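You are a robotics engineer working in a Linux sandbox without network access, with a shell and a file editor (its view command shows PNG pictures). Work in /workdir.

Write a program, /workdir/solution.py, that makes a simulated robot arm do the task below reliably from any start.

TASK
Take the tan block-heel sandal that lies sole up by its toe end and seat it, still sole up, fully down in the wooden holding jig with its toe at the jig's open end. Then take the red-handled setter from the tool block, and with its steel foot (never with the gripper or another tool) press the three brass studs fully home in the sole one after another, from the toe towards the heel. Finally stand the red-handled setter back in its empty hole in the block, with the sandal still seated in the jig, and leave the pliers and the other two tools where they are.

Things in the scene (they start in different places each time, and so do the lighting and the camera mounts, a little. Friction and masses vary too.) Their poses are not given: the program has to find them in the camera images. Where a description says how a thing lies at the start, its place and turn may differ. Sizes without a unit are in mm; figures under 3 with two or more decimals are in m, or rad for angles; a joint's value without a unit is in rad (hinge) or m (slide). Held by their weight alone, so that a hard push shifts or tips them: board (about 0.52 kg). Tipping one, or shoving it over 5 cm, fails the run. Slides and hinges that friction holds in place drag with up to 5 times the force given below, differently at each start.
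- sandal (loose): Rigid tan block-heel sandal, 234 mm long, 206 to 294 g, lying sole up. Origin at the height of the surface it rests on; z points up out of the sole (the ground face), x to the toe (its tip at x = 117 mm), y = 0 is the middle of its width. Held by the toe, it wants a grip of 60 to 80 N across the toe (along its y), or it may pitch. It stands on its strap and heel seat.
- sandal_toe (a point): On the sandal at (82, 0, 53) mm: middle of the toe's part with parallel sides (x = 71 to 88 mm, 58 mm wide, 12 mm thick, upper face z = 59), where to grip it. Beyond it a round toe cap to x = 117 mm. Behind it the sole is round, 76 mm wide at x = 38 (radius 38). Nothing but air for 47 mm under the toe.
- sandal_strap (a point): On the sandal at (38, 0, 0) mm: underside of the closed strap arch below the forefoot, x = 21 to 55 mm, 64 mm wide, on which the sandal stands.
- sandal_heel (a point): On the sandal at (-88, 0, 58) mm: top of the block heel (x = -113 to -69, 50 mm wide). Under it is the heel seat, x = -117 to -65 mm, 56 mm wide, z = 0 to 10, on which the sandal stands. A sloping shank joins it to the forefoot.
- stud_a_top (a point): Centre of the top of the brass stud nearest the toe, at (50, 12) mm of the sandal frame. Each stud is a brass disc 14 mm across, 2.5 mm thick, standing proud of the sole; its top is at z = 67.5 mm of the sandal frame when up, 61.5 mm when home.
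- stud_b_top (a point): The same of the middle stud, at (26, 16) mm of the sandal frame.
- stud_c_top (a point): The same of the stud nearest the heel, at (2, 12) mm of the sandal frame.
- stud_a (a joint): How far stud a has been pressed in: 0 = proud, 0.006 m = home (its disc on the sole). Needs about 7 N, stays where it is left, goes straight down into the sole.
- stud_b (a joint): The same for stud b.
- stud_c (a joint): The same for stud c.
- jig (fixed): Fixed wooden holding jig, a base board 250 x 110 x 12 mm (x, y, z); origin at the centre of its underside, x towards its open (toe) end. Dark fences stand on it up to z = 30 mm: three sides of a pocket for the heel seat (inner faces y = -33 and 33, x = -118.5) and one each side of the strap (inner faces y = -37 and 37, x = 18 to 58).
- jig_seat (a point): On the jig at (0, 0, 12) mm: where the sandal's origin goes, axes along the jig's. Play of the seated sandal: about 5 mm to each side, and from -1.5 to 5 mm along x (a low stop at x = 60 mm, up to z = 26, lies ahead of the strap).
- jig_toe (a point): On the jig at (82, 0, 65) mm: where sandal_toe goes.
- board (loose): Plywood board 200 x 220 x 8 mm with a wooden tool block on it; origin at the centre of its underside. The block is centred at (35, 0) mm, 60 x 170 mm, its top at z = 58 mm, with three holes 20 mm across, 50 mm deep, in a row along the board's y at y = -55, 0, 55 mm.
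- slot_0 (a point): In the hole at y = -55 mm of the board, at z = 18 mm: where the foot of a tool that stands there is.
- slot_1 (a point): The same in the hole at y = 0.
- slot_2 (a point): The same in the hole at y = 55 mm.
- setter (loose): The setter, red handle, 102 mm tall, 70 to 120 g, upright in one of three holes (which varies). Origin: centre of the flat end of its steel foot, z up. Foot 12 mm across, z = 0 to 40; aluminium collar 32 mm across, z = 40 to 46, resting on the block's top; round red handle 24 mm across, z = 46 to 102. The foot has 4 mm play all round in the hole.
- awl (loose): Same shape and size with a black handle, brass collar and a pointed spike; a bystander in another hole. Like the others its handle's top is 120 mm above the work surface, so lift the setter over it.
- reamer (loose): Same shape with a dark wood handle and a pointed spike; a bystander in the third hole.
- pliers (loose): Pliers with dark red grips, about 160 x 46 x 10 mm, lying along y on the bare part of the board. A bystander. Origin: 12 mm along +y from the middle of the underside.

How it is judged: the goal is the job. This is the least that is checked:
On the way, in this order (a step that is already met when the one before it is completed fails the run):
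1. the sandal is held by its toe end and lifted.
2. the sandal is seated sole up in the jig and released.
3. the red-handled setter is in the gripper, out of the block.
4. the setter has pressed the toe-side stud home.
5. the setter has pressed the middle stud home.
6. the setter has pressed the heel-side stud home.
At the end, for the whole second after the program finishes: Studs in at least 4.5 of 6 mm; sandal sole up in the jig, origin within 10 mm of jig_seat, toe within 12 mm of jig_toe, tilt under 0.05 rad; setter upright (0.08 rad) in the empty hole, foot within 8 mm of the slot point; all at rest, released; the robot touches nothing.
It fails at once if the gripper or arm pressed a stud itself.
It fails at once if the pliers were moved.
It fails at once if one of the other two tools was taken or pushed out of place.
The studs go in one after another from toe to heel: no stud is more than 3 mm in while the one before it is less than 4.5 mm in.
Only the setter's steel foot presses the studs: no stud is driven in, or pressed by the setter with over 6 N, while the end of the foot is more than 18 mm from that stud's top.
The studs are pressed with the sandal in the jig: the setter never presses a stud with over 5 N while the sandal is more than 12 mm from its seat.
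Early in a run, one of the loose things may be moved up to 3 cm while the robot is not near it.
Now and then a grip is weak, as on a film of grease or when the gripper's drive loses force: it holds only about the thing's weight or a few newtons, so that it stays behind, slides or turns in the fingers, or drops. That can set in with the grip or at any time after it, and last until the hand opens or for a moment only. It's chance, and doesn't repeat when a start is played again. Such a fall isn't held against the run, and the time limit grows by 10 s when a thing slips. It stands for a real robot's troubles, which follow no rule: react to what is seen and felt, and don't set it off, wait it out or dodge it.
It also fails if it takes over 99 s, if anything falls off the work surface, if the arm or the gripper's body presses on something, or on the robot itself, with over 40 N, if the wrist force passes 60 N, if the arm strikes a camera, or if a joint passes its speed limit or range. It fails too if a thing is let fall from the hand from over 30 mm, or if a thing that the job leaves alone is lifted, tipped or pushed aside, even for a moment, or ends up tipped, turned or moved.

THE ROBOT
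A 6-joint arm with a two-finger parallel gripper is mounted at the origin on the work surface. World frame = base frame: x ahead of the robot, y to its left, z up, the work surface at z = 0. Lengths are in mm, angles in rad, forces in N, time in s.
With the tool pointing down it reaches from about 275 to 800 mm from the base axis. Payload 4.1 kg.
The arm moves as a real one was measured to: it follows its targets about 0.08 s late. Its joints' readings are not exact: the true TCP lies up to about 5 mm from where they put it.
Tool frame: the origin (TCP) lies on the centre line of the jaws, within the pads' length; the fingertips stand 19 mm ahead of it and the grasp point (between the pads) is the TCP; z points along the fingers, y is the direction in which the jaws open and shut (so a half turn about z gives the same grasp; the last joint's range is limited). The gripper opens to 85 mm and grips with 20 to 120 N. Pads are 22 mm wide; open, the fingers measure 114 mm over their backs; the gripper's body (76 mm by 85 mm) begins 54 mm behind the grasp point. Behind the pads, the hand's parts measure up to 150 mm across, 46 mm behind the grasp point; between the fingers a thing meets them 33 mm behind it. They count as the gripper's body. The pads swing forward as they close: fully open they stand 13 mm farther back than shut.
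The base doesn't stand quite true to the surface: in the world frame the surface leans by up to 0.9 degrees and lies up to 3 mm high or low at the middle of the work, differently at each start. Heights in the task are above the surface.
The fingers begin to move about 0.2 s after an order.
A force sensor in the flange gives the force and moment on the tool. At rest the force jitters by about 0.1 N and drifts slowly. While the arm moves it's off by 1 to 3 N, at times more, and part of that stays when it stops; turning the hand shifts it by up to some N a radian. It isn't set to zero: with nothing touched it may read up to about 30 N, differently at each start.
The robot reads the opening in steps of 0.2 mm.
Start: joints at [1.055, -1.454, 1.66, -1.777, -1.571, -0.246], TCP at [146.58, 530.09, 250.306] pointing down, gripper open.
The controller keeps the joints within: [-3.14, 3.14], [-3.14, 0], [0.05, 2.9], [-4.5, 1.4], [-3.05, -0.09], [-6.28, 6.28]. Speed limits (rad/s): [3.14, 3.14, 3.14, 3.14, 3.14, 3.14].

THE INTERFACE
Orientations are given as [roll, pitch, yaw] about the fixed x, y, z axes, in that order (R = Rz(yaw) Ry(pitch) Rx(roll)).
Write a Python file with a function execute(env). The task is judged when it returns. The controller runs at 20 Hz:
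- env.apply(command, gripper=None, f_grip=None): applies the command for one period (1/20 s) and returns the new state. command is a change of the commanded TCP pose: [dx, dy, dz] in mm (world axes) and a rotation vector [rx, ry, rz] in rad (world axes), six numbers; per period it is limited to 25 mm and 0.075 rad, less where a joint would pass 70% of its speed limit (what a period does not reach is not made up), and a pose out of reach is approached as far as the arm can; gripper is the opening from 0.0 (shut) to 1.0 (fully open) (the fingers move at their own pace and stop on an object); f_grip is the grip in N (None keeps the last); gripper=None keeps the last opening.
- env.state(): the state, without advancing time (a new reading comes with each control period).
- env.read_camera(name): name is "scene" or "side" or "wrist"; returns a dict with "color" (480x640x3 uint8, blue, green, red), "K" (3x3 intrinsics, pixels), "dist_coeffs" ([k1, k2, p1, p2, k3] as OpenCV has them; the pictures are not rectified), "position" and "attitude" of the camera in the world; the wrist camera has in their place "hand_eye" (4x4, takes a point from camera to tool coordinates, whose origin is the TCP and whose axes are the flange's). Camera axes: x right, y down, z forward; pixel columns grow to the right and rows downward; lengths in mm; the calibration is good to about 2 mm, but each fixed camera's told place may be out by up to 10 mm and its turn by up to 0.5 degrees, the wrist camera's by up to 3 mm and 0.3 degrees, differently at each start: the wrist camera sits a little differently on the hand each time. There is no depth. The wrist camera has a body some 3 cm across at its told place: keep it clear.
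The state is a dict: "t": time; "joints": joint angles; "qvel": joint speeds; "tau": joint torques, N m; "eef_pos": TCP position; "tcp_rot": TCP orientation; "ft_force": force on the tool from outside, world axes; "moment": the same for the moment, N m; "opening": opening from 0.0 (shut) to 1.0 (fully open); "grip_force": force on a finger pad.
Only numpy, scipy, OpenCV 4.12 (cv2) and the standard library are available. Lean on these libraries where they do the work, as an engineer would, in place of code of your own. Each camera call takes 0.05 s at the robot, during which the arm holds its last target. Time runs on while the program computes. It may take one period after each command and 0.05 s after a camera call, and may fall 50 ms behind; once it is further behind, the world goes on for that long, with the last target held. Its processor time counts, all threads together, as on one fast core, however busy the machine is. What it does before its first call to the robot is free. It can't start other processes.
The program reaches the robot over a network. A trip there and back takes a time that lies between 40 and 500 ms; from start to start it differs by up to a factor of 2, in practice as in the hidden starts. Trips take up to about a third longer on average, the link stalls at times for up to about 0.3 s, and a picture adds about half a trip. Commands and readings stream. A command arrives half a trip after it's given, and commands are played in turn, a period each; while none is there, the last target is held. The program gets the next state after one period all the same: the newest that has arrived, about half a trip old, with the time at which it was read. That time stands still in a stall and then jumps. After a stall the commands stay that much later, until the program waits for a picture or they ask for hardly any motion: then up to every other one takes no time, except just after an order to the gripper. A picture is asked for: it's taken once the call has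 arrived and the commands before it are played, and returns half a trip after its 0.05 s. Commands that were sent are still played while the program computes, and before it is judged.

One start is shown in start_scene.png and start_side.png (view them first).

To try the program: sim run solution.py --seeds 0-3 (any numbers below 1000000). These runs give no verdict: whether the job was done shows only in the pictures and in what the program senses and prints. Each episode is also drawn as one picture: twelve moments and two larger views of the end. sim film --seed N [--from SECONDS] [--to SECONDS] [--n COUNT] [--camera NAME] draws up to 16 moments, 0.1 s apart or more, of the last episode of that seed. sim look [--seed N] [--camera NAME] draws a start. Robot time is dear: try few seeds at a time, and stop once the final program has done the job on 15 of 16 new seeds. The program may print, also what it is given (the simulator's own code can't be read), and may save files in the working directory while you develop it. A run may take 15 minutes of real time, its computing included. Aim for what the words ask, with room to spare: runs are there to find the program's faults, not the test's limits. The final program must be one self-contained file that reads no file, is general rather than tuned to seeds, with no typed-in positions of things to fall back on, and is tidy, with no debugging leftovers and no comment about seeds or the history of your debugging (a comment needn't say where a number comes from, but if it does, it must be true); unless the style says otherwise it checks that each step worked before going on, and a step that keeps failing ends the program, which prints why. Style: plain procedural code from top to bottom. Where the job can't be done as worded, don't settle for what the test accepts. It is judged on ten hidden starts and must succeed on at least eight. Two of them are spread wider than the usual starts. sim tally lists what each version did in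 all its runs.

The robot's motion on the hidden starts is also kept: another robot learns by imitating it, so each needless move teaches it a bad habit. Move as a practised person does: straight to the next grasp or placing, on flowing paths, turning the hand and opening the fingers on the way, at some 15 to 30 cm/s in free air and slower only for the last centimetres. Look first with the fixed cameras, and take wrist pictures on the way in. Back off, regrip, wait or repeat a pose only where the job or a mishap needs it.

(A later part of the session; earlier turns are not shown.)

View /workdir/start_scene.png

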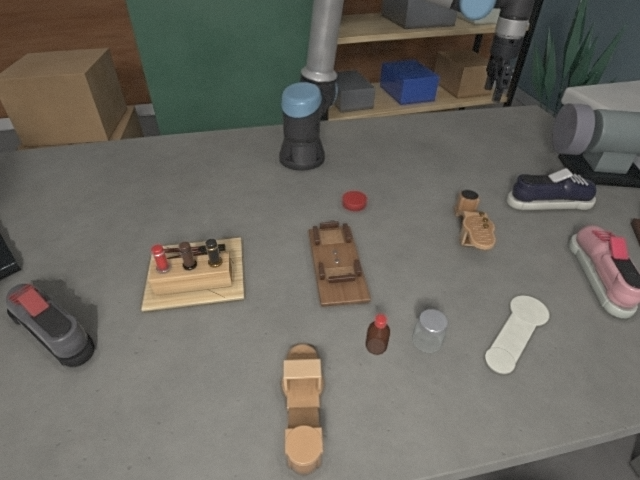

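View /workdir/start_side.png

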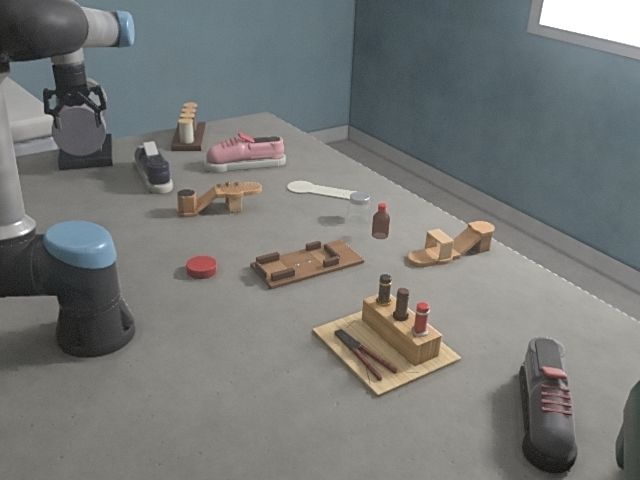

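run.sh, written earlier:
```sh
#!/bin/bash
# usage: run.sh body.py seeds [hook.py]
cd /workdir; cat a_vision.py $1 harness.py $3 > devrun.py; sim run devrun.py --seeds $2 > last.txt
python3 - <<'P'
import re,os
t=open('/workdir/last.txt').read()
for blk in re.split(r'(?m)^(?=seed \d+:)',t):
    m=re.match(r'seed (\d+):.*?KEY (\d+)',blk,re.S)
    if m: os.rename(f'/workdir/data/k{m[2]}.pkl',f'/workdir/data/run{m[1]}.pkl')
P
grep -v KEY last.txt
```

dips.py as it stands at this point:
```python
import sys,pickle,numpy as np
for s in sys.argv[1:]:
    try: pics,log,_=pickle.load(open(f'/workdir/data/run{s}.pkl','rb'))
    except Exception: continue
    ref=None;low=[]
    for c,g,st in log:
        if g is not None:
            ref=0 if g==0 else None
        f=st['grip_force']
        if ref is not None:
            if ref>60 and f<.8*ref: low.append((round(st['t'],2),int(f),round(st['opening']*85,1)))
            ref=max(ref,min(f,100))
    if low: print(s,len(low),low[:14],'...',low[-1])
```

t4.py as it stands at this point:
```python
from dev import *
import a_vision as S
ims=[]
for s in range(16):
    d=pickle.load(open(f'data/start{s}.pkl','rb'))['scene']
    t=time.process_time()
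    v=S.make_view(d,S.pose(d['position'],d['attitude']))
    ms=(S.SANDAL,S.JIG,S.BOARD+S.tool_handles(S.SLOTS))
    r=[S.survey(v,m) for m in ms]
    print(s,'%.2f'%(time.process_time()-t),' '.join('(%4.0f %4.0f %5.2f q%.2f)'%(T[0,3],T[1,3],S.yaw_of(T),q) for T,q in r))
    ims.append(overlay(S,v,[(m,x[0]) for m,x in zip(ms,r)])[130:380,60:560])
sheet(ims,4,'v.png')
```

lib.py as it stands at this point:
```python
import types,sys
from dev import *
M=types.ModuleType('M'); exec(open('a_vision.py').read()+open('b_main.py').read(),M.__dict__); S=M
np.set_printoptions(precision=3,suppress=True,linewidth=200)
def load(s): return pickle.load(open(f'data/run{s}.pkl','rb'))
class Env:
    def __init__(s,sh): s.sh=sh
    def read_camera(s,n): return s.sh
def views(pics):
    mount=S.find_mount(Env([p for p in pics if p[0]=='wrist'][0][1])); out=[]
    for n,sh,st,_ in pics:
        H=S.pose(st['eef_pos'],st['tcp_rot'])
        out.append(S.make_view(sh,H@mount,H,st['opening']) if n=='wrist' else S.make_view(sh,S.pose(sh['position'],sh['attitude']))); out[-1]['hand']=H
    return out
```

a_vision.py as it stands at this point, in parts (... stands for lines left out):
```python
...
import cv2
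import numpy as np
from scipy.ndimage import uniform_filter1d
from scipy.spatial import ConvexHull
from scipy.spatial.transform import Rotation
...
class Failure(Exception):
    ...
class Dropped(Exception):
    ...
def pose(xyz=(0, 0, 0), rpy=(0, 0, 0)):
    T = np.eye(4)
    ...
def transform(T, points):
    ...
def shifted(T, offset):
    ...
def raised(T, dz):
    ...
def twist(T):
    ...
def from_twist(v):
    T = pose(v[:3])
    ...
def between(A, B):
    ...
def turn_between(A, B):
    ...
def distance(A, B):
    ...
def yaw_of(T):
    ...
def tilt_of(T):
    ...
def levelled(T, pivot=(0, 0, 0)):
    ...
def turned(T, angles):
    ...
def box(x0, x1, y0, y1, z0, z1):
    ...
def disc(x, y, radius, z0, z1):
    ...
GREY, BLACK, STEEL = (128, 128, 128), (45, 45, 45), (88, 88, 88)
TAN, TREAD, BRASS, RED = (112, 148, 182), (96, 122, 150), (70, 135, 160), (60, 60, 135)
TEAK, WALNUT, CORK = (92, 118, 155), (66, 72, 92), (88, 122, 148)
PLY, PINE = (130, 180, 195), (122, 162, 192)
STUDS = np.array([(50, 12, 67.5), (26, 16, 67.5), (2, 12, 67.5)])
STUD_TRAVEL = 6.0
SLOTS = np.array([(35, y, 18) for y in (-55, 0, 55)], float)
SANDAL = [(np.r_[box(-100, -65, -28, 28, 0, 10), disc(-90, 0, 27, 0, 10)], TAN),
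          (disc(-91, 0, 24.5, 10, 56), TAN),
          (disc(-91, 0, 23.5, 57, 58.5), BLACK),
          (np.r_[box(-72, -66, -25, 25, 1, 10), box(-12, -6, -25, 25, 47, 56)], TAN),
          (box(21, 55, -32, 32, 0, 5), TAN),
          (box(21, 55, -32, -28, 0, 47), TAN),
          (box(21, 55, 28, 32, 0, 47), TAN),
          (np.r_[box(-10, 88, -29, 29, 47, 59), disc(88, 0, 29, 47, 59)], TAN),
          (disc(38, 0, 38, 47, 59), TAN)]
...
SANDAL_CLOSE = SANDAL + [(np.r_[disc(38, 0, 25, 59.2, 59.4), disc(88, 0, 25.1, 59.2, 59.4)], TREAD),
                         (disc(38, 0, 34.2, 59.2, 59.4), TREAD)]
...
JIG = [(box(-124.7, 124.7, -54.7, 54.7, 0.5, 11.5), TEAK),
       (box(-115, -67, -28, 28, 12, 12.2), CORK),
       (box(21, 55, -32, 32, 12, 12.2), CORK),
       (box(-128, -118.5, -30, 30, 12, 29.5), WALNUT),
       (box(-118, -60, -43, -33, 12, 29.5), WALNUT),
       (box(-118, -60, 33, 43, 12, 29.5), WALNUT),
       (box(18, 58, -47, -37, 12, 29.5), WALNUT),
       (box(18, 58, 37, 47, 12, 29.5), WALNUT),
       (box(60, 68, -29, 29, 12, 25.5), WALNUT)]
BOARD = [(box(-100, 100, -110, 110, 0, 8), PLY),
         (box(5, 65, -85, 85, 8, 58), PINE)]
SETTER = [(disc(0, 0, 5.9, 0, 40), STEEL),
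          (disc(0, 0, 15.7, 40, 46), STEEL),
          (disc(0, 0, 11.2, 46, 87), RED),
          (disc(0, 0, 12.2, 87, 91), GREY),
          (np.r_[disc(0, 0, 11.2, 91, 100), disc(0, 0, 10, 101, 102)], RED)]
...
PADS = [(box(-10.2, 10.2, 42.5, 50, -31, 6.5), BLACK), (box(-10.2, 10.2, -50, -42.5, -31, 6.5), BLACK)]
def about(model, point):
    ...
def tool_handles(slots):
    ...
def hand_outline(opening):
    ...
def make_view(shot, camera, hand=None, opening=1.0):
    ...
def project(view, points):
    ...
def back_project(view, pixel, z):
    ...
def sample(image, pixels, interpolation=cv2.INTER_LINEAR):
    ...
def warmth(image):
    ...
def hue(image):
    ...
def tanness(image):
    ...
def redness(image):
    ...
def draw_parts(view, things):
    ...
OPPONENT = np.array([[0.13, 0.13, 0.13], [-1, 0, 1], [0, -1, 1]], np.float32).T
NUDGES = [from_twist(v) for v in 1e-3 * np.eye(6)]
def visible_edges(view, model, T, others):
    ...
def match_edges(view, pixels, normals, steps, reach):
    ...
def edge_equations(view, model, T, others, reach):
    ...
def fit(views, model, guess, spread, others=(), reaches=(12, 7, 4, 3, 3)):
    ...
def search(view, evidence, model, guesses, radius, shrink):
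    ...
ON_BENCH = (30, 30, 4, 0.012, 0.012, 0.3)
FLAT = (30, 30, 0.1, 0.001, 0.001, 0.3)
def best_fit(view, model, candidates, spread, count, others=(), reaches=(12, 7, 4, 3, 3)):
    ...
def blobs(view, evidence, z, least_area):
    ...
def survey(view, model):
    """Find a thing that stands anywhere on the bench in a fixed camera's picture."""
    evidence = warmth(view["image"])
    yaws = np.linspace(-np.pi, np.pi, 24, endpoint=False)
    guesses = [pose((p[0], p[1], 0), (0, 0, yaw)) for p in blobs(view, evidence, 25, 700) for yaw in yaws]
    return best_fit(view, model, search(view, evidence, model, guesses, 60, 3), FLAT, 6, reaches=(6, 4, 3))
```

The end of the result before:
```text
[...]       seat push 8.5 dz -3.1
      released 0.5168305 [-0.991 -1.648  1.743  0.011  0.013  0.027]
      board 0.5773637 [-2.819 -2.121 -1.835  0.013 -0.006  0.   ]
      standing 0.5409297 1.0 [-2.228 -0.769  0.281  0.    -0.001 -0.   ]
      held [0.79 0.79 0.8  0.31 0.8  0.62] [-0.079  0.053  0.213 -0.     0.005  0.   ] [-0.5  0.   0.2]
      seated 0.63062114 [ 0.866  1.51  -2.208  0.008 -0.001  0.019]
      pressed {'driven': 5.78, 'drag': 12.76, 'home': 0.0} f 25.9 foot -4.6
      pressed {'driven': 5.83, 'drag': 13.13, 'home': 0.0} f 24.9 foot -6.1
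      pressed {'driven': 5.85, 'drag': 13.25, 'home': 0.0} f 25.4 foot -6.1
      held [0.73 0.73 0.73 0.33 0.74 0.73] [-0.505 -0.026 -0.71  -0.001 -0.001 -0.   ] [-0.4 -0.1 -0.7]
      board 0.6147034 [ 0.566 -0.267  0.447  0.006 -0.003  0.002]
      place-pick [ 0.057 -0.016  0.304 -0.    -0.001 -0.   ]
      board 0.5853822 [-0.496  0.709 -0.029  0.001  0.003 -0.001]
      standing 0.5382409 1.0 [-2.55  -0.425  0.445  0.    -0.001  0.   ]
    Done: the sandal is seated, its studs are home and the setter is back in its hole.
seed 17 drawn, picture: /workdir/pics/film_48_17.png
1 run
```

```bash
cd /workdir; source mk.sh; python3 show.py t 16 5 6.5 4;  mkw 76 "dz>3" 999 0.0 20; ./run.sh b_main.py 16 hook.py | cut -c1-150; python3 show.py t 16 5 12 3
```

```bash
cd /workdir; source mk.sh; mkw 100 "st['grip_force']>80" 999 25/85 None; ./run.sh b_main.py 18 hook.py | cut -c1-150; mkw 100 "d>150 and st['ft_force'][2]-s.pics[-1][2]['ft_force'][2]>6" 999 23.5/85 None; ./run.sh b_main.py 19 hook.py | cut -c1-150
```

```text
5.04 cz 50.65 [582.31 292.82  50.63] [0.02 1.74 5.76] [-0.05  0.10 -0.04] o 63.6 g 0 
5.23 cz 51.79 [582.52 292.87  51.02] [-1.03  1.98 10.06] [-0.15  0.36 -0.06] o 56.1 g 79 
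5.44 cz 65.21 [582.38 292.85  51.19] [0.64 2.53 4.89] [ 0.02 -0.07 -0.07] o 56.1 g 79 
5.64 cz 88.63 [582.10 292.75  59.38] [-0.58  1.96  2.16] [-0.03 -0.17 -0.05] o 56.1 g 79 
5.84 cz 100.14 [582.56 291.57  81.61] [0.41 3.17 2.58] [ 0.09 -0.17 -0.05] o 56.1 g 79 
6.04 cz 101.67 [587.93 270.25  97.90] [-0.75  4.09  3.35] [ 0.17 -0.12 -0.08] o 56.1 g 79 
6.24 cz 102.68 [600.10 220.94 101.21] [0.33 2.40 2.87] [-0.02 -0.18 -0.04] o 56.1 g 79 
6.44 cz 103.69 [613.50 166.53 102.17] [1.01 1.47 3.35] [-0.02 -0.20 -0.03] o 56.1 g 79 
seed 16: ran (33.07 s, 0.76 s of it while the program computed)
  peaks (forces smoothed over 0.04 s; joint_speed as a share of its limit): {'wrist_N': 26.29, 'joint_speed': 0.47}
  printed:
      survey sandal 0.76
      survey jig 0.6
      survey board 0.56
      mount [-2.7   0.93 -3.02] 0.99554366
      sandal 0.7379879 0.5229173302650452 [-15.706 -18.296  -0.562  -0.006  -0.002   0.023]
    HOOK at [582. 293.  56.] 5.3333
      jig 1.0 [-6.095 -2.949  0.481  0.    -0.     0.012]
      toe 0.31407878 [-0.445 -0.164 -0.735 -0.     0.012 -0.004] 0.3
      seat push 8.3 dz -0.5
      released 0.3936496 [-0.26  -0.198  2.685 -0.002  0.016  0.003]
      board 0.6016603 [ 1.823 -1.748  2.654 -0.002 -0.005  0.015]
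      standing 0.39475495 1.0 [0.347 0.633 0.    0.    0.    0.   ]
    The setter slipped from the fingers: looking for it.
      board 0.59938323 [ 0.146  0.057 -0.266 -0.003 -0.001 -0.005]
      standing 0.44069257 1.0 [ 0.197  0.563  0.07   0.    -0.     0.   ]
      held [0.82 0.82 0.81 0.23 0.26 0.21] [ 0.613 -0.061  0.365 -0.     0.001  0.   ] [ 0.5 -0.1  0.4]
      seated 0.5321595 [ 1.854 -0.054 -2.217  0.004  0.002 -0.01 ]
      pressed {'driven': 5.91, 'drag': 12.29, 'home': 0.0} f 23.9 foot -5.7
      pressed {'driven': 5.93, 'drag': 12.51, 'home': 0.0} f 21.9 foot -6.1
      pressed {'driven': 5.89, 'drag': 12.58, 'home': 0.0} f 23.3 foot -6.0
      held [0.71 0.71 0.7  0.22 0.25 0.28] [ 0.606 -0.033  0.369  0.     0.001  0.   ] [ 0.5 -0.   0.4]
      board 0.65154225 [ 0.111  0.32   0.68  -0.001  0.001 -0.001]
      place-pick [ 0.003 -0.007  0.065 -0.    -0.     0.   ]
      board 0.5887326 [-0.455  0.35   0.354 -0.001 -0.     0.001]
      standing 0.44593963 1.0 [-0.041 -0.264  0.101  0.    -0.     0.   ]
    Done: the sandal is seated, its studs are home and the setter is back in its hole.
seed 16 drawn, picture: /workdir/pics/film_49_16.png
1 run
5.03 cz 50.60 [582.22 292.82  50.58] [0.01 2.01 5.49] [-0.04  0.10 -0.04] o 70.6 g 0 
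5.17 cz 50.89 [582.45 292.87  50.96] [-1.31  1.52 10.87] [-0.15  0.50 -0.05] o 56.1 g 79 
5.33 cz 56.36 [582.42 292.89  51.00] [-0.83  1.57 10.42] [-0.16  0.35 -0.04] o 56.1 g 79 
5.48 cz 70.95 [582.18 292.80  51.76] [-0.03  2.13  3.91] [ 0.05  0.06 -0.08] o 56.1 g 81 
5.63 cz 88.58 [582.00 292.75  59.34] [-0.83  2.03  2.63] [-0.03 -0.16 -0.06] o 56.1 g 81 
5.78 cz 98.71 [582.18 292.49  75.58] [-1.06  2.10  2.78] [ 0.01 -0.14 -0.05] o 56.1 g 81 
5.92 cz 101.14 [583.95 285.92  90.99] [-0.56  3.73  3.83] [ 0.19 -0.12 -0.07] o 56.1 g 81 
6.08 cz 101.90 [589.97 261.63  99.31] [-0.43  3.55  3.39] [ 0.15 -0.13 -0.06] o 56.1 g 81 
6.23 cz 102.66 [600.02 221.01 101.20] [-0.10  2.17  2.95] [-0.01 -0.17 -0.05] o 56.1 g 81 
6.38 cz 103.42 [610.10 180.18 101.95] [0.58 1.83 3.24] [-0.03 -0.19 -0.04] o 56.1 g 81 
6.53 cz 104.17 [619.10 143.45 102.58] [-0.26  1.60  2.43] [ 0.05 -0.15 -0.05] o 56.1 g 81 
6.68 cz 104.76 [629.64 100.95 103.42] [0.63 1.41 2.30] [-0.04 -0.23  0.01] o 56.1 g 81 
6.83 cz 104.99 [638.85  63.55 104.10] [ 0.92 -0.19  3.13] [-0.19 -0.23  0.01] o 56.1 g 81 
7.40 cz 104.83 [648.37  24.40 104.78] [0.58 0.92 2.66] [-0.04 -0.24 -0.00] o 56.1 g 81 
7.54 cz 98.99 [648.39  24.40 104.82] [0.59 1.22 2.50] [-0.04 -0.23 -0.01] o 56.1 g 81 
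7.70 cz 89.49 [647.72  24.02 103.44] [1.06 1.07 3.10] [-0.02 -0.23 -0.01] o 56.1 g 81 
7.84 cz 82.65 [644.66  22.30  96.13] [0.42 0.47 2.94] [-0.07 -0.20  0.01] o 56.1 g 81 
8.00 cz 75.90 [642.82  21.32  87.10] [0.65 0.90 3.12] [-0.08 -0.24  0.00] o 56.1 g 81 
8.14 cz 69.95 [642.79  21.29  81.04] [-0.07  1.51  2.64] [-0.04 -0.22 -0.01] o 56.1 g 81 
8.29 cz 66.85 [642.77  21.29  74.33] [0.36 1.62 3.28] [-0.03 -0.22 -0.01] o 56.1 g 81 
8.45 cz 64.99 [642.73  21.29  68.94] [-0.41  1.51  2.50] [-0.02 -0.19 -0.04] o 56.1 g 81 
8.60 cz 64.99 [642.79  21.29  66.20] [0.66 1.68 4.61] [-0.03 -0.21 -0.02] o 56.1 g 81 
8.75 cz 64.24 [642.87  21.28  64.97] [1.37 1.50 5.07] [-0.04 -0.24 -0.02] o 56.1 g 81 
8.89 cz 62.99 [642.90  21.29  64.97] [1.05 1.55 5.32] [-0.03 -0.21 -0.03] o 56.1 g 81 
9.05 cz 62.99 [643.20  21.37  64.27] [ 0.17  3.93 15.22] [ 0.35  0.22 -0.09] o 56.1 g 82 0.9411764705882353
9.20 cz 62.99 [643.46  21.41  64.06] [-0.06  3.82 16.95] [ 0.41  0.35 -0.10] o 56.1 g 82 
9.34 cz 62.99 [643.47  21.42  64.08] [-0.19  3.93 17.18] [ 0.41  0.36 -0.10] o 56.1 g 82 
9.50 cz 62.99 [642.87  21.28  63.10] [0.12 1.19 5.65] [-0.10  0.07 -0.02] o 70.2 g 0 
10.05 cz 63.66 [642.86  21.26  62.99] [0.19 1.13 5.74] [-0.09  0.07 -0.01] o 79.9 g 0 
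10.20 cz 73.91 [642.85  21.26  63.00] [0.09 1.21 5.67] [-0.10  0.06 -0.02] o 79.9 g 0 
10.35 cz 99.48 [642.73  21.28  64.95] [0.20 1.54 4.52] [-0.08  0.06 -0.01] o 79.9 g 0 
10.50 cz 127.98 [642.65  21.26  78.38] [0.08 0.94 4.69] [-0.10  0.06 -0.01] o 79.9 g 0 
10.65 cz 143.63 [642.72  20.92 105.80] [2.10 0.95 4.95] [-0.06  0.01  0.01] o 79.9 g 0 
10.79 cz 148.73 [640.90  15.71 130.89] [0.87 3.52 6.56] [ 0.01 -0.00  0.00] o 79.9 g 0 
10.95 cz 152.43 [634.10  -1.80 144.98] [0.11 2.26 7.75] [-0.08 -0.01  0.03] o 79.9 g 0 
11.10 cz 156.12 [624.81 -25.77 149.55] [ 1.66 -0.97  4.84] [-0.15 -0.07  0.05] o 79.9 g 0 
11.25 cz 159.82 [615.27 -50.58 153.22] [1.37 0.17 5.70] [-0.18 -0.10  0.06] o 79.9 g 0 
11.40 cz 163.51 [605.72 -75.35 156.91] [ 3.82 -0.10  4.32] [-0.22 -0.19  0.09] o 73.3 g 0 
11.55 cz 167.21 [ 596.18 -100.12  160.61] [ 4.52 -1.07  5.27] [-0.22 -0.24  0.10] o 51.8 g 0 
11.69 cz 170.50 [ 587.19 -123.53  164.11] [ 4.93 -1.17  4.48] [-0.18 -0.29  0.11] o 50.1 g 0 
11.84 cz 172.22 [ 577.69 -148.15  167.74] [ 6.58 -2.06  6.10] [-0.24 -0.36  0.11] o 50.1 g 0 
12.00 cz 172.48 [ 569.47 -169.51  170.96] [ 5.57 -0.88  5.88] [-0.25 -0.38  0.10] o 50.1 g 0
```

```text
seed 18: ran (1.99 s, 0.25 s of it while the program computed)
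  peaks (forces smoothed over 0.04 s; joint_speed as a share of its limit): {'wrist_N': 0.02, 'joint_speed': 0.0}
  printed:
      survey sandal 0.78
      survey jig 0.73
      survey board 0.4
    Stopped: no red handle stands in the tool block
1 run
seed 19: ran (32.33 s, 0.88 s of it while the program computed)
  peaks (forces smoothed over 0.04 s; joint_speed as a share of its limit): {'wrist_N': 57.91, 'joint_speed': 0.54}
  printed:
      survey sandal 0.78
      survey jig 0.8
      survey board 0.65
      mount [-1.91 -0.15 -1.36] 1.0
      sandal 0.81607085 0.6739426255226135 [16.364  1.61   1.893  0.005 -0.007  0.02 ]
      jig 0.88744205 [13.057 -6.668 -0.657  0.    -0.001  0.008]
      toe 0.6362953 [-1.774 -0.451 -2.646 -0.    -0.001  0.01 ] 0.264
      seat push 6.6 dz 0.8
      released 0.60211444 [-1.    -0.571  0.663  0.001  0.001  0.005]
      board 0.74928385 [-1.558  4.774  0.626  0.002 -0.019  0.   ]
      standing 0.5225549 1.0 [-2.026  0.741  0.173 -0.    -0.001 -0.   ]
      held [0.68 0.68 0.44 0.44 0.31 0.55] [ 0.086 -0.107 -1.531  0.    -0.006 -0.   ] [ 0.5 -0.1 -1.5]
      seated 0.5654805 [ 0.576  0.324 -4.138  0.002 -0.003 -0.015]
    HOOK at [483. 160. 157.] 15.95
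      gave way {'driven': np.float64(3.9120594902641415), 'drag': np.float64(13.12892715085086), 'home': False} 22.72907851034893 -3.59046319848386
    The setter gave way in the fingers: taking hold of it again.
      held [0.64 0.64 0.49 0.43 0.34 0.63] [ 0.226 -0.111 -0.771  0.    -0.001  0.   ] [ 0.3 -0.1 -0.8]
      held [0.67 0.67 0.41 0.26 0.39 0.59] [ 0.011 -0.122 -0.928  0.001 -0.009  0.   ] [ 0.7 -0.1 -0.9]
      seated 0.55932033 [ 0.549  0.719 -2.861  0.013 -0.009 -0.006]
      pressed {'driven': 3.91, 'drag': 47.08, 'home': 0.0} f 47.1 foot -4.5
      pressed {'driven': 5.74, 'drag': 47.08, 'home': 0.0} f 39.0 foot -5.9
      pressed {'driven': 5.86, 'drag': 47.08, 'home': 0.0} f 41.6 foot -6.1
      held [0.59 0.59 0.57 0.59 0.21 0.53] [ 0.007 -0.107 -0.968  0.    -0.009 -0.   ] [ 0.7 -0.1 -1. ]
      board 0.7709176 [ 0.897  0.242  1.097 -0.001 -0.004 -0.004]
      place-pick [ 0.052  0.023  0.155  0.    -0.001 -0.   ]
      board 0.76543933 [-0.611  1.165 -0.429  0.001  0.004 -0.   ]
      standing 0.53187114 1.0 [-2.277  0.05   0.162 -0.    -0.001  0.   ]
    Done: the sandal is seated, its studs are home and the setter is back in its hole.
seed 19 drawn, picture: /workdir/pics/film_51_19.png
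1 run
```

```bash
cd /workdir; python3 show.py t 16 13 16.5 2; cat > t25.py <<'E'
from lib import *
pics,log,fits=load(18); ims=[]
for n,sh,st,_ in pics[:2]:
    v=S.make_view(sh,S.pose(sh['position'],sh['attitude']))
    m=S.BOARD+S.tool_handles(S.SLOTS); T,q=S.survey(v,m); print(n,q,T[:3,3],S.yaw_of(T))
    h=S.transform(T,S.SLOTS[:,None]+[(0,0,z) for z in (60,70,80,97,102)]); print(S.redness(S.sample(v['image'],S.project(v,h))))
    c=S.project(v,T[:3,3]).astype(int); im=overlay(S,v,[(m,T)]); ims.append(im); ims.append(cv2.resize(im[max(c[1]-90,0):c[1]+90,max(c[0]-120,0):c[0]+120],(640,480)))
sheet(ims,2,'v.png')
E
python3 t25.py
```

View /workdir/v.png

```text
13.03 cz 111.14 [ 565.33 -180.38  142.23] [ 5.75 -1.98  5.04] [-0.15 -0.41  0.09] o 50.1 g 0 
13.13 cz 103.67 [ 565.28 -180.40  129.28] [ 6.50 -0.94  5.55] [-0.14 -0.45  0.11] o 50.1 g 0 
13.23 cz 100.52 [ 565.33 -180.45  118.29] [ 7.59 -0.43  5.67] [-0.16 -0.46  0.10] o 50.1 g 0 
13.33 cz 100.17 [ 565.32 -180.42  108.66] [ 6.03 -0.76  4.74] [-0.13 -0.43  0.10] o 50.1 g 0 
13.43 cz 100.17 [ 565.33 -180.45  102.57] [ 7.22 -0.55  5.00] [-0.14 -0.47  0.11] o 50.1 g 0 
13.52 cz 100.17 [ 565.31 -180.43  100.49] [ 7.53 -1.39  5.68] [-0.17 -0.47  0.09] o 50.1 g 0 
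13.63 cz 100.17 [ 565.39 -180.47  100.14] [ 7.26 -1.23  6.47] [-0.17 -0.47  0.09] o 49.5 g 0 
13.72 cz 100.17 [ 565.41 -180.46  100.16] [ 7.26 -1.34  6.12] [-0.18 -0.47  0.10] o 38.1 g 0 
13.83 cz 100.17 [ 565.49 -180.54  100.33] [ 5.28 -0.65 11.74] [0.04 0.03 0.09] o 21.9 g 99 
13.93 cz 100.83 [ 565.56 -180.55  100.44] [ 7.04 -1.18  8.77] [-0.14 -0.43  0.09] o 21.9 g 98 
14.03 cz 105.01 [ 565.56 -180.55  100.43] [ 7.07 -1.23  9.03] [-0.15 -0.44  0.09] o 21.9 g 98 
14.12 cz 114.30 [ 565.39 -180.47  100.29] [ 6.97 -1.18  4.85] [-0.15 -0.43  0.10] o 23.6 g 13 
14.22 cz 129.07 [ 565.29 -180.41  101.60] [ 7.53 -0.71  4.29] [-0.13 -0.46  0.11] o 23.6 g 7 
14.32 cz 148.81 [ 565.22 -180.37  106.93] [ 7.28 -0.74  3.92] [-0.11 -0.47  0.11] o 23.6 g 7 
14.43 cz 172.48 [ 565.18 -180.37  118.58] [ 7.46 -0.69  3.40] [-0.12 -0.46  0.10] o 23.6 g 5 
14.53 cz 197.13 [ 565.17 -180.38  134.97] [6.88 0.15 4.30] [-0.12 -0.46  0.10] o 23.6 g 4 
14.62 cz 214.81 [ 565.21 -180.40  154.05] [ 5.63 -1.50  4.88] [-0.15 -0.41  0.09] o 15.9 g 0 
14.72 cz 221.69 [ 565.37 -180.05  178.19] [ 6.35 -1.65  4.41] [-0.22 -0.42  0.09] o 0.8 g 0 
14.83 cz 223.37 [ 566.40 -175.95  203.01] [ 6.62 -1.56  6.29] [-0.27 -0.39  0.09] o 0.0 g 0 
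14.93 cz 223.37 [ 568.84 -164.60  217.56] [ 7.24 -1.91  7.34] [-0.17 -0.42  0.09] o 0.0 g 0 
15.03 cz 223.37 [ 571.22 -152.51  222.48] [ 6.40 -0.03  6.08] [-0.01 -0.47  0.08] o 0.0 g 0 
15.13 cz 223.37 [ 571.99 -148.36  223.48] [ 6.43 -0.82  5.65] [-0.10 -0.42  0.08] o 0.0 g 0 
15.22 cz 223.37 [ 572.01 -148.09  223.44] [ 6.74 -1.12  5.84] [-0.15 -0.43  0.09] o 0.0 g 0 
15.32 cz 223.37 [ 571.99 -148.13  223.37] [ 6.75 -1.39  5.34] [-0.16 -0.42  0.09] o 13.2 g 0 
15.43 cz 223.37 [ 571.97 -148.15  223.37] [ 6.76 -1.13  5.33] [-0.15 -0.42  0.09] o 29.4 g 0 
15.52 cz 223.37 [ 571.97 -148.15  223.37] [ 7.01 -1.31  5.56] [-0.15 -0.42  0.08] o 41.8 g 0 
15.63 cz 223.02 [ 571.98 -148.15  223.38] [ 6.84 -1.25  5.38] [-0.16 -0.43  0.09] o 49.9 g 0 
15.73 cz 218.95 [ 571.98 -148.15  223.38] [ 6.96 -1.29  5.40] [-0.16 -0.43  0.09] o 50.1 g 0 
15.83 cz 208.02 [ 571.97 -148.20  223.33] [ 6.74 -0.93  5.36] [-0.15 -0.42  0.08] o 50.1 g 0 
15.93 cz 193.19 [ 571.89 -148.99  222.28] [ 7.52 -1.22  6.12] [-0.10 -0.44  0.08] o 50.1 g 0 0.5882352941176471
16.02 cz 181.12 [ 571.31 -152.88  216.63] [6.46 0.05 6.64] [-0.06 -0.44  0.10] o 50.1 g 0 
16.13 cz 175.85 [ 569.71 -161.72  203.42] [ 8.52 -0.33  6.08] [-0.10 -0.46  0.11] o 50.1 g 0 
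16.23 cz 175.17 [ 567.97 -170.50  190.31] [ 5.98 -1.97  5.02] [-0.20 -0.39  0.09] o 50.1 g 0 
scene 0.40115902 [ 569.914 -282.949   -0.001] -2.8655156603511607
[[0. 0. 0. 0. 0.]
 [0. 0. 0. 0. 0.]
 [0. 0. 0. 0. 0.]]
side 0.61320996 [ 572.507 -269.951   -0.   ] 0.2837977344472674
[[1.    1.    0.79  1.    1.   ]
 [0.    0.    0.    0.005 0.   ]
 [0.    0.    0.    0.    0.   ]]
```

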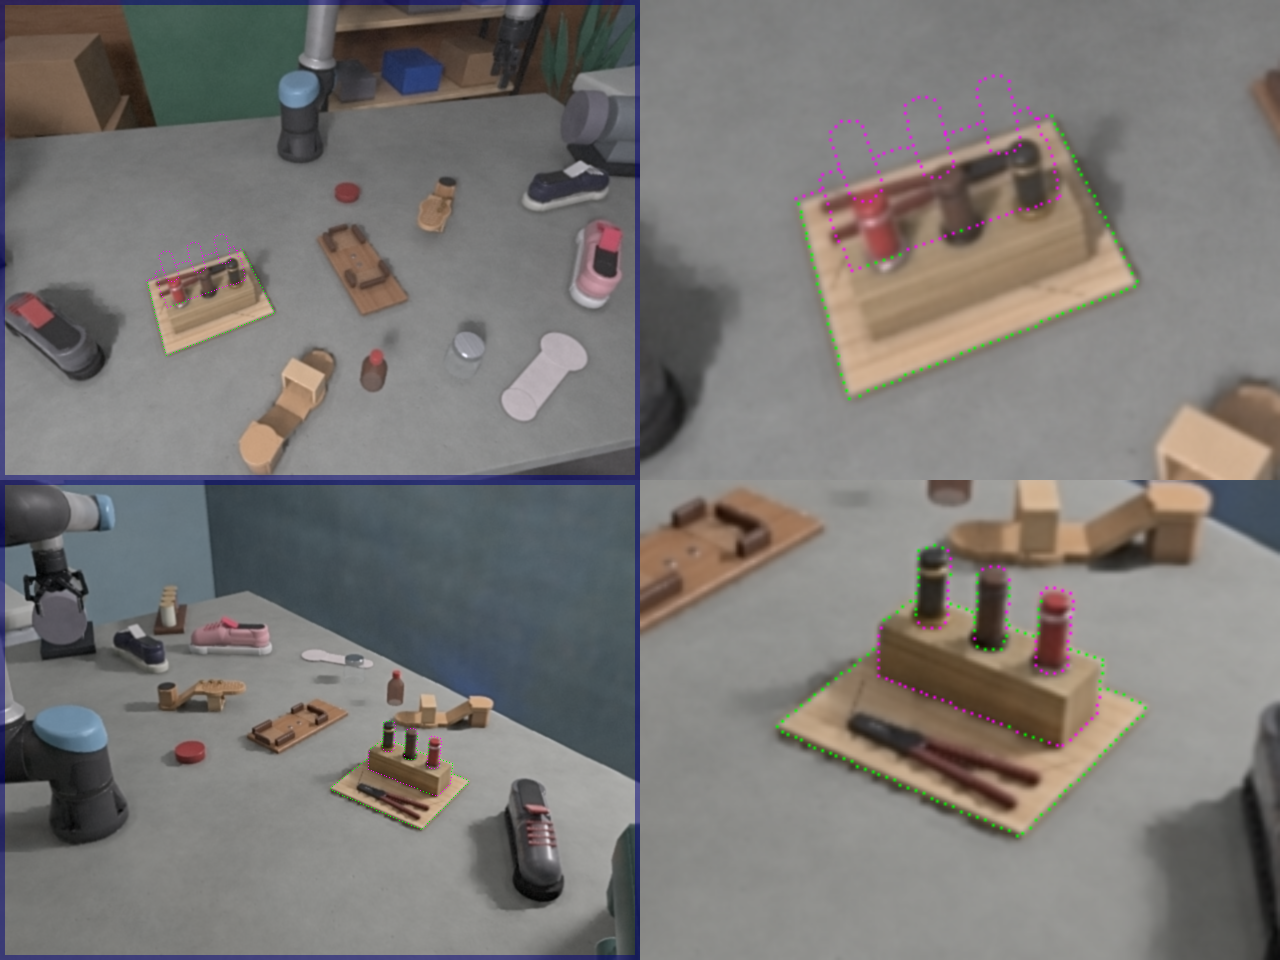

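```bash
cd /workdir; ls pics | head -8; ls data | head -40; sim look --seed 40 --camera scene; sim look --help | head -20; cat probe0.py; python3 - <<'E'
from lib import *
import glob
for f in sorted(glob.glob('data/run*.pkl')):
    p=pickle.load(open(f,'rb'))[0]
    print(f,*[(np.round(q[1]['position']),np.round(q[1]['attitude'],3),round(q[1]['K'][0][0])) for q in p[:2]])
E
```

```text
film_19_4.png
film_20_4.png
film_24_0.png
film_24_1.png
film_24_2.png
film_24_3.png
film_28_0.png
film_28_1.png
cal5.pkl
cal6.pkl
cal7.pkl
p1.pkl
run0.pkl
run1.pkl
run10.pkl
run11.pkl
run12.pkl
run16.pkl
run17.pkl
run18.pkl
run19.pkl
run2.pkl
run3.pkl
run4.pkl
run5.pkl
run6.pkl
run7.pkl
run8.pkl
run9.pkl
start0.pkl
start1.pkl
start10.pkl
start11.pkl
start12.pkl
start13.pkl
start14.pkl
start15.pkl
start2.pkl
start3.pkl
start4.pkl
start5.pkl
start6.pkl
start7.pkl
start8.pkl
start9.pkl
picture: /workdir/pics/look_35.png
usage: sim look [-h] [--seed SEED] [--camera CAMERA]

options:
  -h, --help       show this help message and exit
  --seed SEED
  --camera CAMERA
import pickle
def execute(env):
    d={c:env.read_camera(c) for c in ('scene','side')}
    key='%d'%(d['scene']['position'][0]*1000)
    print(key)
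    pickle.dump(d,open('/workdir/data/k%s.pkl'%key,'wb'))
data/run0.pkl (array([1134., -174.,  713.]), array([-2.346, -0.015,  1.38 ]), 402) (array([ -205., -1101.,   754.]), array([-2.068,  0.   , -0.595]), 638)
data/run1.pkl (array([1147., -190.,  663.]), array([-2.306, -0.004,  1.339]), 402) (array([ -196., -1080.,   785.]), array([-2.095,  0.034, -0.614]), 638)
data/run10.pkl (array([1145., -163.,  690.]), array([-2.351, -0.01 ,  1.363]), 402) (array([ -182., -1076.,   803.]), array([-2.093, -0.008, -0.58 ]), 638)
data/run11.pkl (array([1124., -147.,  696.]), array([-2.344,  0.005,  1.407]), 402) (array([ -202., -1093.,   805.]), array([-2.095, -0.004, -0.566]), 638)
data/run12.pkl (array([1132., -154.,  713.]), array([-2.359, -0.004,  1.415]), 402) (array([ -231., -1069.,   798.]), array([-2.087,  0.005, -0.61 ]), 638)
data/run16.pkl (array([1161., -164.,  681.]), array([-2.32,  0.02,  1.36]), 402) (array([ -186., -1103.,   778.]), array([-2.091,  0.015, -0.581]), 638)
data/run17.pkl (array([1147., -187.,  697.]), array([-2.326, -0.011,  1.355]), 402) (array([ -215., -1111.,   753.]), array([-2.065,  0.01 , -0.599]), 638)
data/run18.pkl (array([1138., -165.,  684.]), array([-2.333, -0.003,  1.387]), 402) (array([ -228., -1084.,   786.]), array([-2.079,  0.011, -0.62 ]), 638)
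data/run19.pkl (array([1155., -176.,  690.]), array([-2.302, -0.018,  1.381]), 402) (array([ -211., -1098.,   769.]), array([-2.061, -0.026, -0.559]), 638)
data/run2.pkl (array([1150., -164.,  693.]), array([-2.341,  0.004,  1.392]), 402) (array([ -210., -1083.,   786.]), array([-2.085, -0.007, -0.615]), 638)
data/run3.pkl (array([1142., -176.,  702.]), array([-2.357, -0.   ,  1.379]), 402) (array([ -237., -1070.,   745.]), array([-2.064, -0.024, -0.612]), 638)
Traceback (most recent call last):
  File "<stdin>", line 5, in <module>
KeyError: 'position'
```

```bash
cd /workdir; sim run probe0.py --seeds 20-43 > last.txt; python3 - <<'P'
import re,os
t=open('last.txt').read()
for blk in re.split(r'(?m)^(?=seed \d+:)',t):
    m=re.match(r'seed (\d+):.*?printed:\s+(\d+)',blk,re.S)
    if m: os.rename(f'data/k{m[2]}.pkl',f'data/start{m[1]}.pkl')
import pickle
for s in (16,17,18,19):
    p=pickle.load(open(f'data/run{s}.pkl','rb'))[0]; pickle.dump({'scene':p[0][1],'side':p[1][1]},open(f'data/start{s}.pkl','wb'))
P
python3 - <<'E'
s=open('a_vision.py').read()
a=s.index('    return best_fit(view, model, search(view, evidence, model, guesses, 60, 3)')
s=s[:a]+'''    T, quality = best_fit(view, model, search(view, evidence, model, guesses, 60, 3), FLAT, 5, reaches=(6, 4, 3))
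    if T is None:
        return None, 0.0
    look_alikes = [(0, other) for other in turned(T, np.pi / 2 * np.arange(4))]
    return best_fit(view, model, look_alikes, FLAT, 4, reaches=(6, 4, 3))
'''
open('a_vision.py','w').write(s)
E
cat > t26.py <<'E'
from lib import *
import time
for s in range(44):
    d=pickle.load(open(f'data/start{s}.pkl','rb')); t=time.process_time()
    V=[S.make_view(sh,S.pose(sh['position'],sh['attitude'])) for sh in (d['scene'],d['side'])]
    out='%2d'%s
    for m in (S.SANDAL,S.JIG,S.BOARD+S.tool_handles(S.SLOTS)):
        r=[S.survey(v,m) for v in V]
        e=S.twist(S.between(r[0][0],r[1][0])) if r[1][0] is not None else np.ones(6)*99
        bad=np.linalg.norm(e[:2])>40 or abs(e[5])>.15
        out+=' | %.2f %.2f d%3.0f %5.2f %s (%4.0f %4.0f %5.2f)'%(r[0][1],r[1][1],np.linalg.norm(e[:2]),e[5],'**' if bad else '  ',*r[0][0][:2,3],S.yaw_of(r[0][0]))
    print(out,[S.red_slot(v,x[0]) for v,x in zip(V,r)],'%.2f'%(time.process_time()-t))
E
python3 t26.py
```

```text
 0 | 0.63 0.66 d 17 -0.02    ( 530  189 -0.86) | 0.63 0.78 d 10  0.01    ( 483  -64 -0.18) | 0.64 0.67 d  8 -0.01    ( 376 -376 -0.52) [0, 0] 1.62
 1 | 0.78 0.61 d 16 -0.01    ( 494  417  0.12) | 0.76 0.72 d 19 -0.01    ( 614  -88 -0.45) | 0.67 0.65 d 11 -0.02    ( 520 -406 -0.36) [1, 1] 1.75
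 2 | 0.77 0.75 d 35 -0.00    ( 405  395 -0.01) | 0.79 0.83 d 24  0.03    ( 400  146  0.03) | 0.63 0.79 d 15 -0.01    ( 494 -165  0.17) [1, 1] 1.55
 3 | 0.60 0.47 d 15  0.03    ( 502  228 -0.12) | 0.55 0.55 d 20  0.02    ( 457   30 -0.41) | 0.42 0.56 d 10 -0.00    ( 461 -302 -0.17) [2, 2] 1.96
 4 | 0.70 0.53 d 11 -0.05    ( 527  206 -0.32) | 0.58 0.66 d 11  0.01    ( 483   76 -0.22) | 0.51 0.68 d  9 -0.01    ( 511 -224 -0.02) [1, 1] 2.14
 5 | 0.82 0.83 d 32 -0.02    ( 550  307 -0.01) | 0.76 0.86 d 20 -0.01    ( 509  -19 -0.47) | 0.56 0.71 d 13 -0.02    ( 484 -288 -0.30) [0, 0] 2.15
 6 | 0.73 0.55 d 30 -0.03    ( 561  214 -0.57) | 0.61 0.76 d 23  0.00    ( 509    4 -0.10) | 0.49 0.66 d 19 -0.01    ( 498 -343  0.18) [2, 2] 1.97
 7 | 0.76 0.58 d 17 -0.01    ( 466  257 -0.57) | 0.58 0.82 d  9  0.03    ( 419   38 -0.11) | 0.58 0.67 d  4 -0.01    ( 375 -315 -0.37) [2, 2] 2.38
 8 | 0.71 0.60 d 23  0.02    ( 435  351  0.25) | 0.53 0.57 d 22  0.02    ( 563  -67 -0.04) | 0.55 0.61 d 18 -0.00    ( 532 -366 -0.05) [2, 2] 2.41
 9 | 0.86 0.75 d  5  0.02    ( 393  357  0.49) | 0.87 0.73 d 11  0.01    ( 529   65  0.39) | 0.70 0.68 d  7 -0.01    ( 549 -291 -0.03) [1, 1] 2.35
10 | 0.75 0.73 d 18 -0.01    ( 420  362  0.17) | 0.84 0.74 d 11  0.01    ( 493   55  0.62) | 0.64 0.60 d 10 -0.01    ( 608 -166  0.37) [0, 0] 2.44
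11 | 0.76 0.65 d 22 -0.03    ( 455  195 -1.06) | 0.78 0.71 d 18  0.00    ( 486  -63 -0.70) | 0.69 0.79 d 19  0.01    ( 399 -407 -0.45) [1, 1] 2.63
12 | 0.64 0.80 d 28  0.01    ( 539  342 -0.22) | 0.51 0.92 d 22  0.04    ( 544   90 -0.34) | 0.53 0.76 d 15  0.02    ( 570 -174 -0.07) [2, 2] 2.49
13 | 0.78 0.77 d  2 -0.03    ( 447  292 -0.31) | 0.67 0.64 d  2  0.00    ( 487  -22 -0.38) | 0.54 0.68 d  7 -0.02    ( 548 -352  0.09) [1, 1] 2.09
14 | 0.72 0.73 d 13  0.00    ( 577  260  0.10) | 0.69 0.72 d 14  0.03    ( 417  114  0.05) | 0.58 0.67 d  5 -0.01    ( 394 -197 -0.25) [2, 2] 1.66
15 | 0.78 0.72 d  8 -0.01    ( 478  304 -0.26) | 0.60 0.79 d 14  0.02    ( 633  -39 -0.29) | 0.34 0.51 d 14 -0.02    ( 595 -279 -0.00) [0, 0] 2.26
16 | 0.75 0.78 d  3 -0.00    ( 517  311 -0.03) | 0.60 0.75 d  2  0.01    ( 566    8  0.20) | 0.56 0.80 d  5  0.01    ( 542 -234  0.10) [2, 2] 2.07
17 | 0.70 0.70 d  5  0.00    ( 526  279  0.05) | 0.58 0.72 d 11  0.03    ( 433  -73 -0.16) | 0.48 0.64 d 16 -0.01    ( 424 -406 -0.15) [2, 2] 2.00
18 | 0.76 0.75 d 28 -0.02    ( 408  298 -0.64) | 0.72 0.87 d 20  0.02    ( 546   55  0.20) | 0.39 0.61 d 13 -3.13 ** ( 570 -283 -2.87) [None, 0] 1.94
19 | 0.77 0.66 d 18 -0.01    ( 408  360 -0.43) | 0.80 0.81 d 14  0.02    ( 423  137  0.29) | 0.65 0.77 d 12 -0.01    ( 529 -156  0.27) [0, 0] 2.08
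20 | 0.70 0.46 d 20 -0.00    ( 393  319 -0.32) | 0.82 0.69 d  4  0.04    ( 572   -9  0.21) | 0.60 0.62 d 10  0.02    ( 590 -282 -0.16) [1, 1] 2.38
21 | 0.84 0.55 d 26 -0.08    ( 580  374 -0.79) | 0.78 0.62 d 12 -0.00    ( 398  146 -0.02) | 0.56 0.65 d  7 -0.01    ( 516 -189  0.33) [0, 0] 2.56
22 | 0.55 0.48 d 14  0.03    ( 514  393  0.06) | 0.71 0.55 d  4  0.03    ( 484   85  0.23) | 0.52 0.47 d  9  0.00    ( 487 -268 -0.15) [0, 0] 2.57
23 | 0.71 0.53 d 16 -0.04    ( 525  249 -0.51) | 0.65 0.69 d 12  0.03    ( 491  -18 -0.40) | 0.60 0.66 d  0  0.01    ( 430 -362 -0.28) [2, 2] 2.17
24 | 0.61 0.70 d  6  0.01    ( 472  243  0.09) | 0.63 0.85 d 14  0.02    ( 425  -39 -0.27) | 0.48 0.64 d 16 -0.01    ( 450 -337 -0.04) [0, 0] 2.25
25 | 0.82 0.80 d 22 -0.02    ( 526  248 -0.52) | 0.70 0.76 d 18 -0.00    ( 501   71  0.04) | 0.55 0.75 d 17 -0.01    ( 501 -225  0.08) [1, 1] 2.12
26 | 0.74 0.77 d  8 -0.00    ( 493  282  0.12) | 0.73 0.81 d  6  0.03    ( 569   20 -0.37) | 0.50 0.58 d  4 -0.01    ( 506 -306 -0.21) [0, 0] 2.40
27 | 0.76 0.60 d  2 -0.02    ( 502  398 -0.50) | 0.77 0.77 d  9  0.02    ( 435  129  0.24) | 0.50 0.71 d 13 -0.01    ( 530 -169  0.29) [2, 2] 2.77
28 | 0.58 0.50 d 19 -0.02    ( 498  371 -0.11) | 0.56 0.65 d 13  0.04    ( 467  -45 -0.08) | 0.49 0.57 d 10 -0.00    ( 433 -324 -0.18) [1, 1] 2.51
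29 | 0.60 0.48 d 25 -0.03    ( 542  389 -0.33) | 0.75 0.71 d 14  0.02    ( 463  -56 -0.43) | 0.64 0.56 d 11  0.02    ( 380 -322 -0.30) [1, 1] 2.15
30 | 0.67 0.76 d 20  0.01    ( 418  292 -0.25) | 0.58 0.76 d  7  0.04    ( 504  -36 -0.30) | 0.59 0.69 d  4  0.02    ( 466 -376  0.01) [0, 0] 2.67
31 | 0.71 0.71 d  5  0.00    ( 458  299 -0.07) | 0.79 0.76 d  5  0.03    ( 462   37  0.12) | 0.55 0.62 d  6  0.00    ( 585 -217  0.56) [2, 2] 2.45
32 | 0.75 0.62 d 27 -0.01    ( 510  319 -0.42) | 0.77 0.79 d 25  0.03    ( 487  117 -0.06) | 0.50 0.64 d 24  0.00    ( 453 -244 -0.12) [0, 0] 2.62
33 | 0.74 0.48 d  8 -0.07    ( 500  310 -0.59) | 0.66 0.60 d  5  0.02    ( 446  -77  0.07) | 0.58 0.54 d  5 -0.00    ( 451 -373 -0.13) [1, 1] 2.00
34 | 0.70 0.43 d 10 -0.06    ( 406  275 -0.18) | 0.76 0.68 d  4 -0.00    ( 475  -79  0.17) | 0.47 0.49 d  5 -0.02    ( 474 -392  0.03) [0, 0] 2.15
35 | 0.78 0.61 d 18 -0.03    ( 504  272 -0.04) | 0.83 0.70 d 17  0.01    ( 431   37  0.27) | 0.51 0.45 d 15 -0.01    ( 517 -197 -0.10) [1, 1] 2.16
36 | 0.82 0.75 d  5 -0.01    ( 413  322  0.14) | 0.60 0.60 d  8  0.01    ( 635  -34 -0.09) | 0.59 0.63 d  3  0.00    ( 518 -346 -0.33) [2, 2] 2.05
37 | 0.52 0.38 d 32 -0.00    ( 554  348 -0.17) | 0.55 0.57 d 17  0.02    ( 492    6 -0.22) | 0.36 0.53 d  5  0.04    ( 514 -320  0.15) [0, 0] 2.19
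38 | 0.80 0.76 d 20  0.03    ( 376  346  0.32) | 0.64 0.77 d 28  0.02    ( 493 -152 -0.25) | 0.68 0.80 d 31  0.02    ( 403 -407 -0.42) [2, 2] 2.31
39 | 0.67 0.59 d 17 -0.00    ( 405  371 -0.34) | 0.78 0.69 d 21  0.01    ( 544   -6 -0.48) | 0.53 0.46 d 17 -0.00    ( 483 -331 -0.22) [0, 0] 2.12
40 | 0.72 0.63 d 31 -0.02    ( 457  316 -0.76) | 0.84 0.76 d 27  0.00    ( 452   34  0.22) | 0.51 0.65 d 24 -0.01    ( 573 -286  0.18) [2, 2] 2.34
41 | 0.74 0.52 d  9 -0.01    ( 535  238 -0.17) | 0.82 0.74 d 13  0.03    ( 414  -27  0.24) | 0.61 0.74 d 27  0.04    ( 439 -320  0.35) [1, 1] 2.45
42 | 0.87 0.78 d 42  0.01 ** ( 347  380  0.48) | 0.76 0.84 d 33  0.01    ( 460  125  0.29) | 0.59 0.80 d 27 -0.01    ( 538 -235  0.35) [0, 0] 2.36
43 | 0.74 0.68 d 32 -0.01    ( 431  304  0.03) | 0.68 0.64 d 25  0.01    ( 432   52  0.21) | 0.61 0.72 d 21  0.00    ( 539 -217  0.55) [0, 0] 2.41
```

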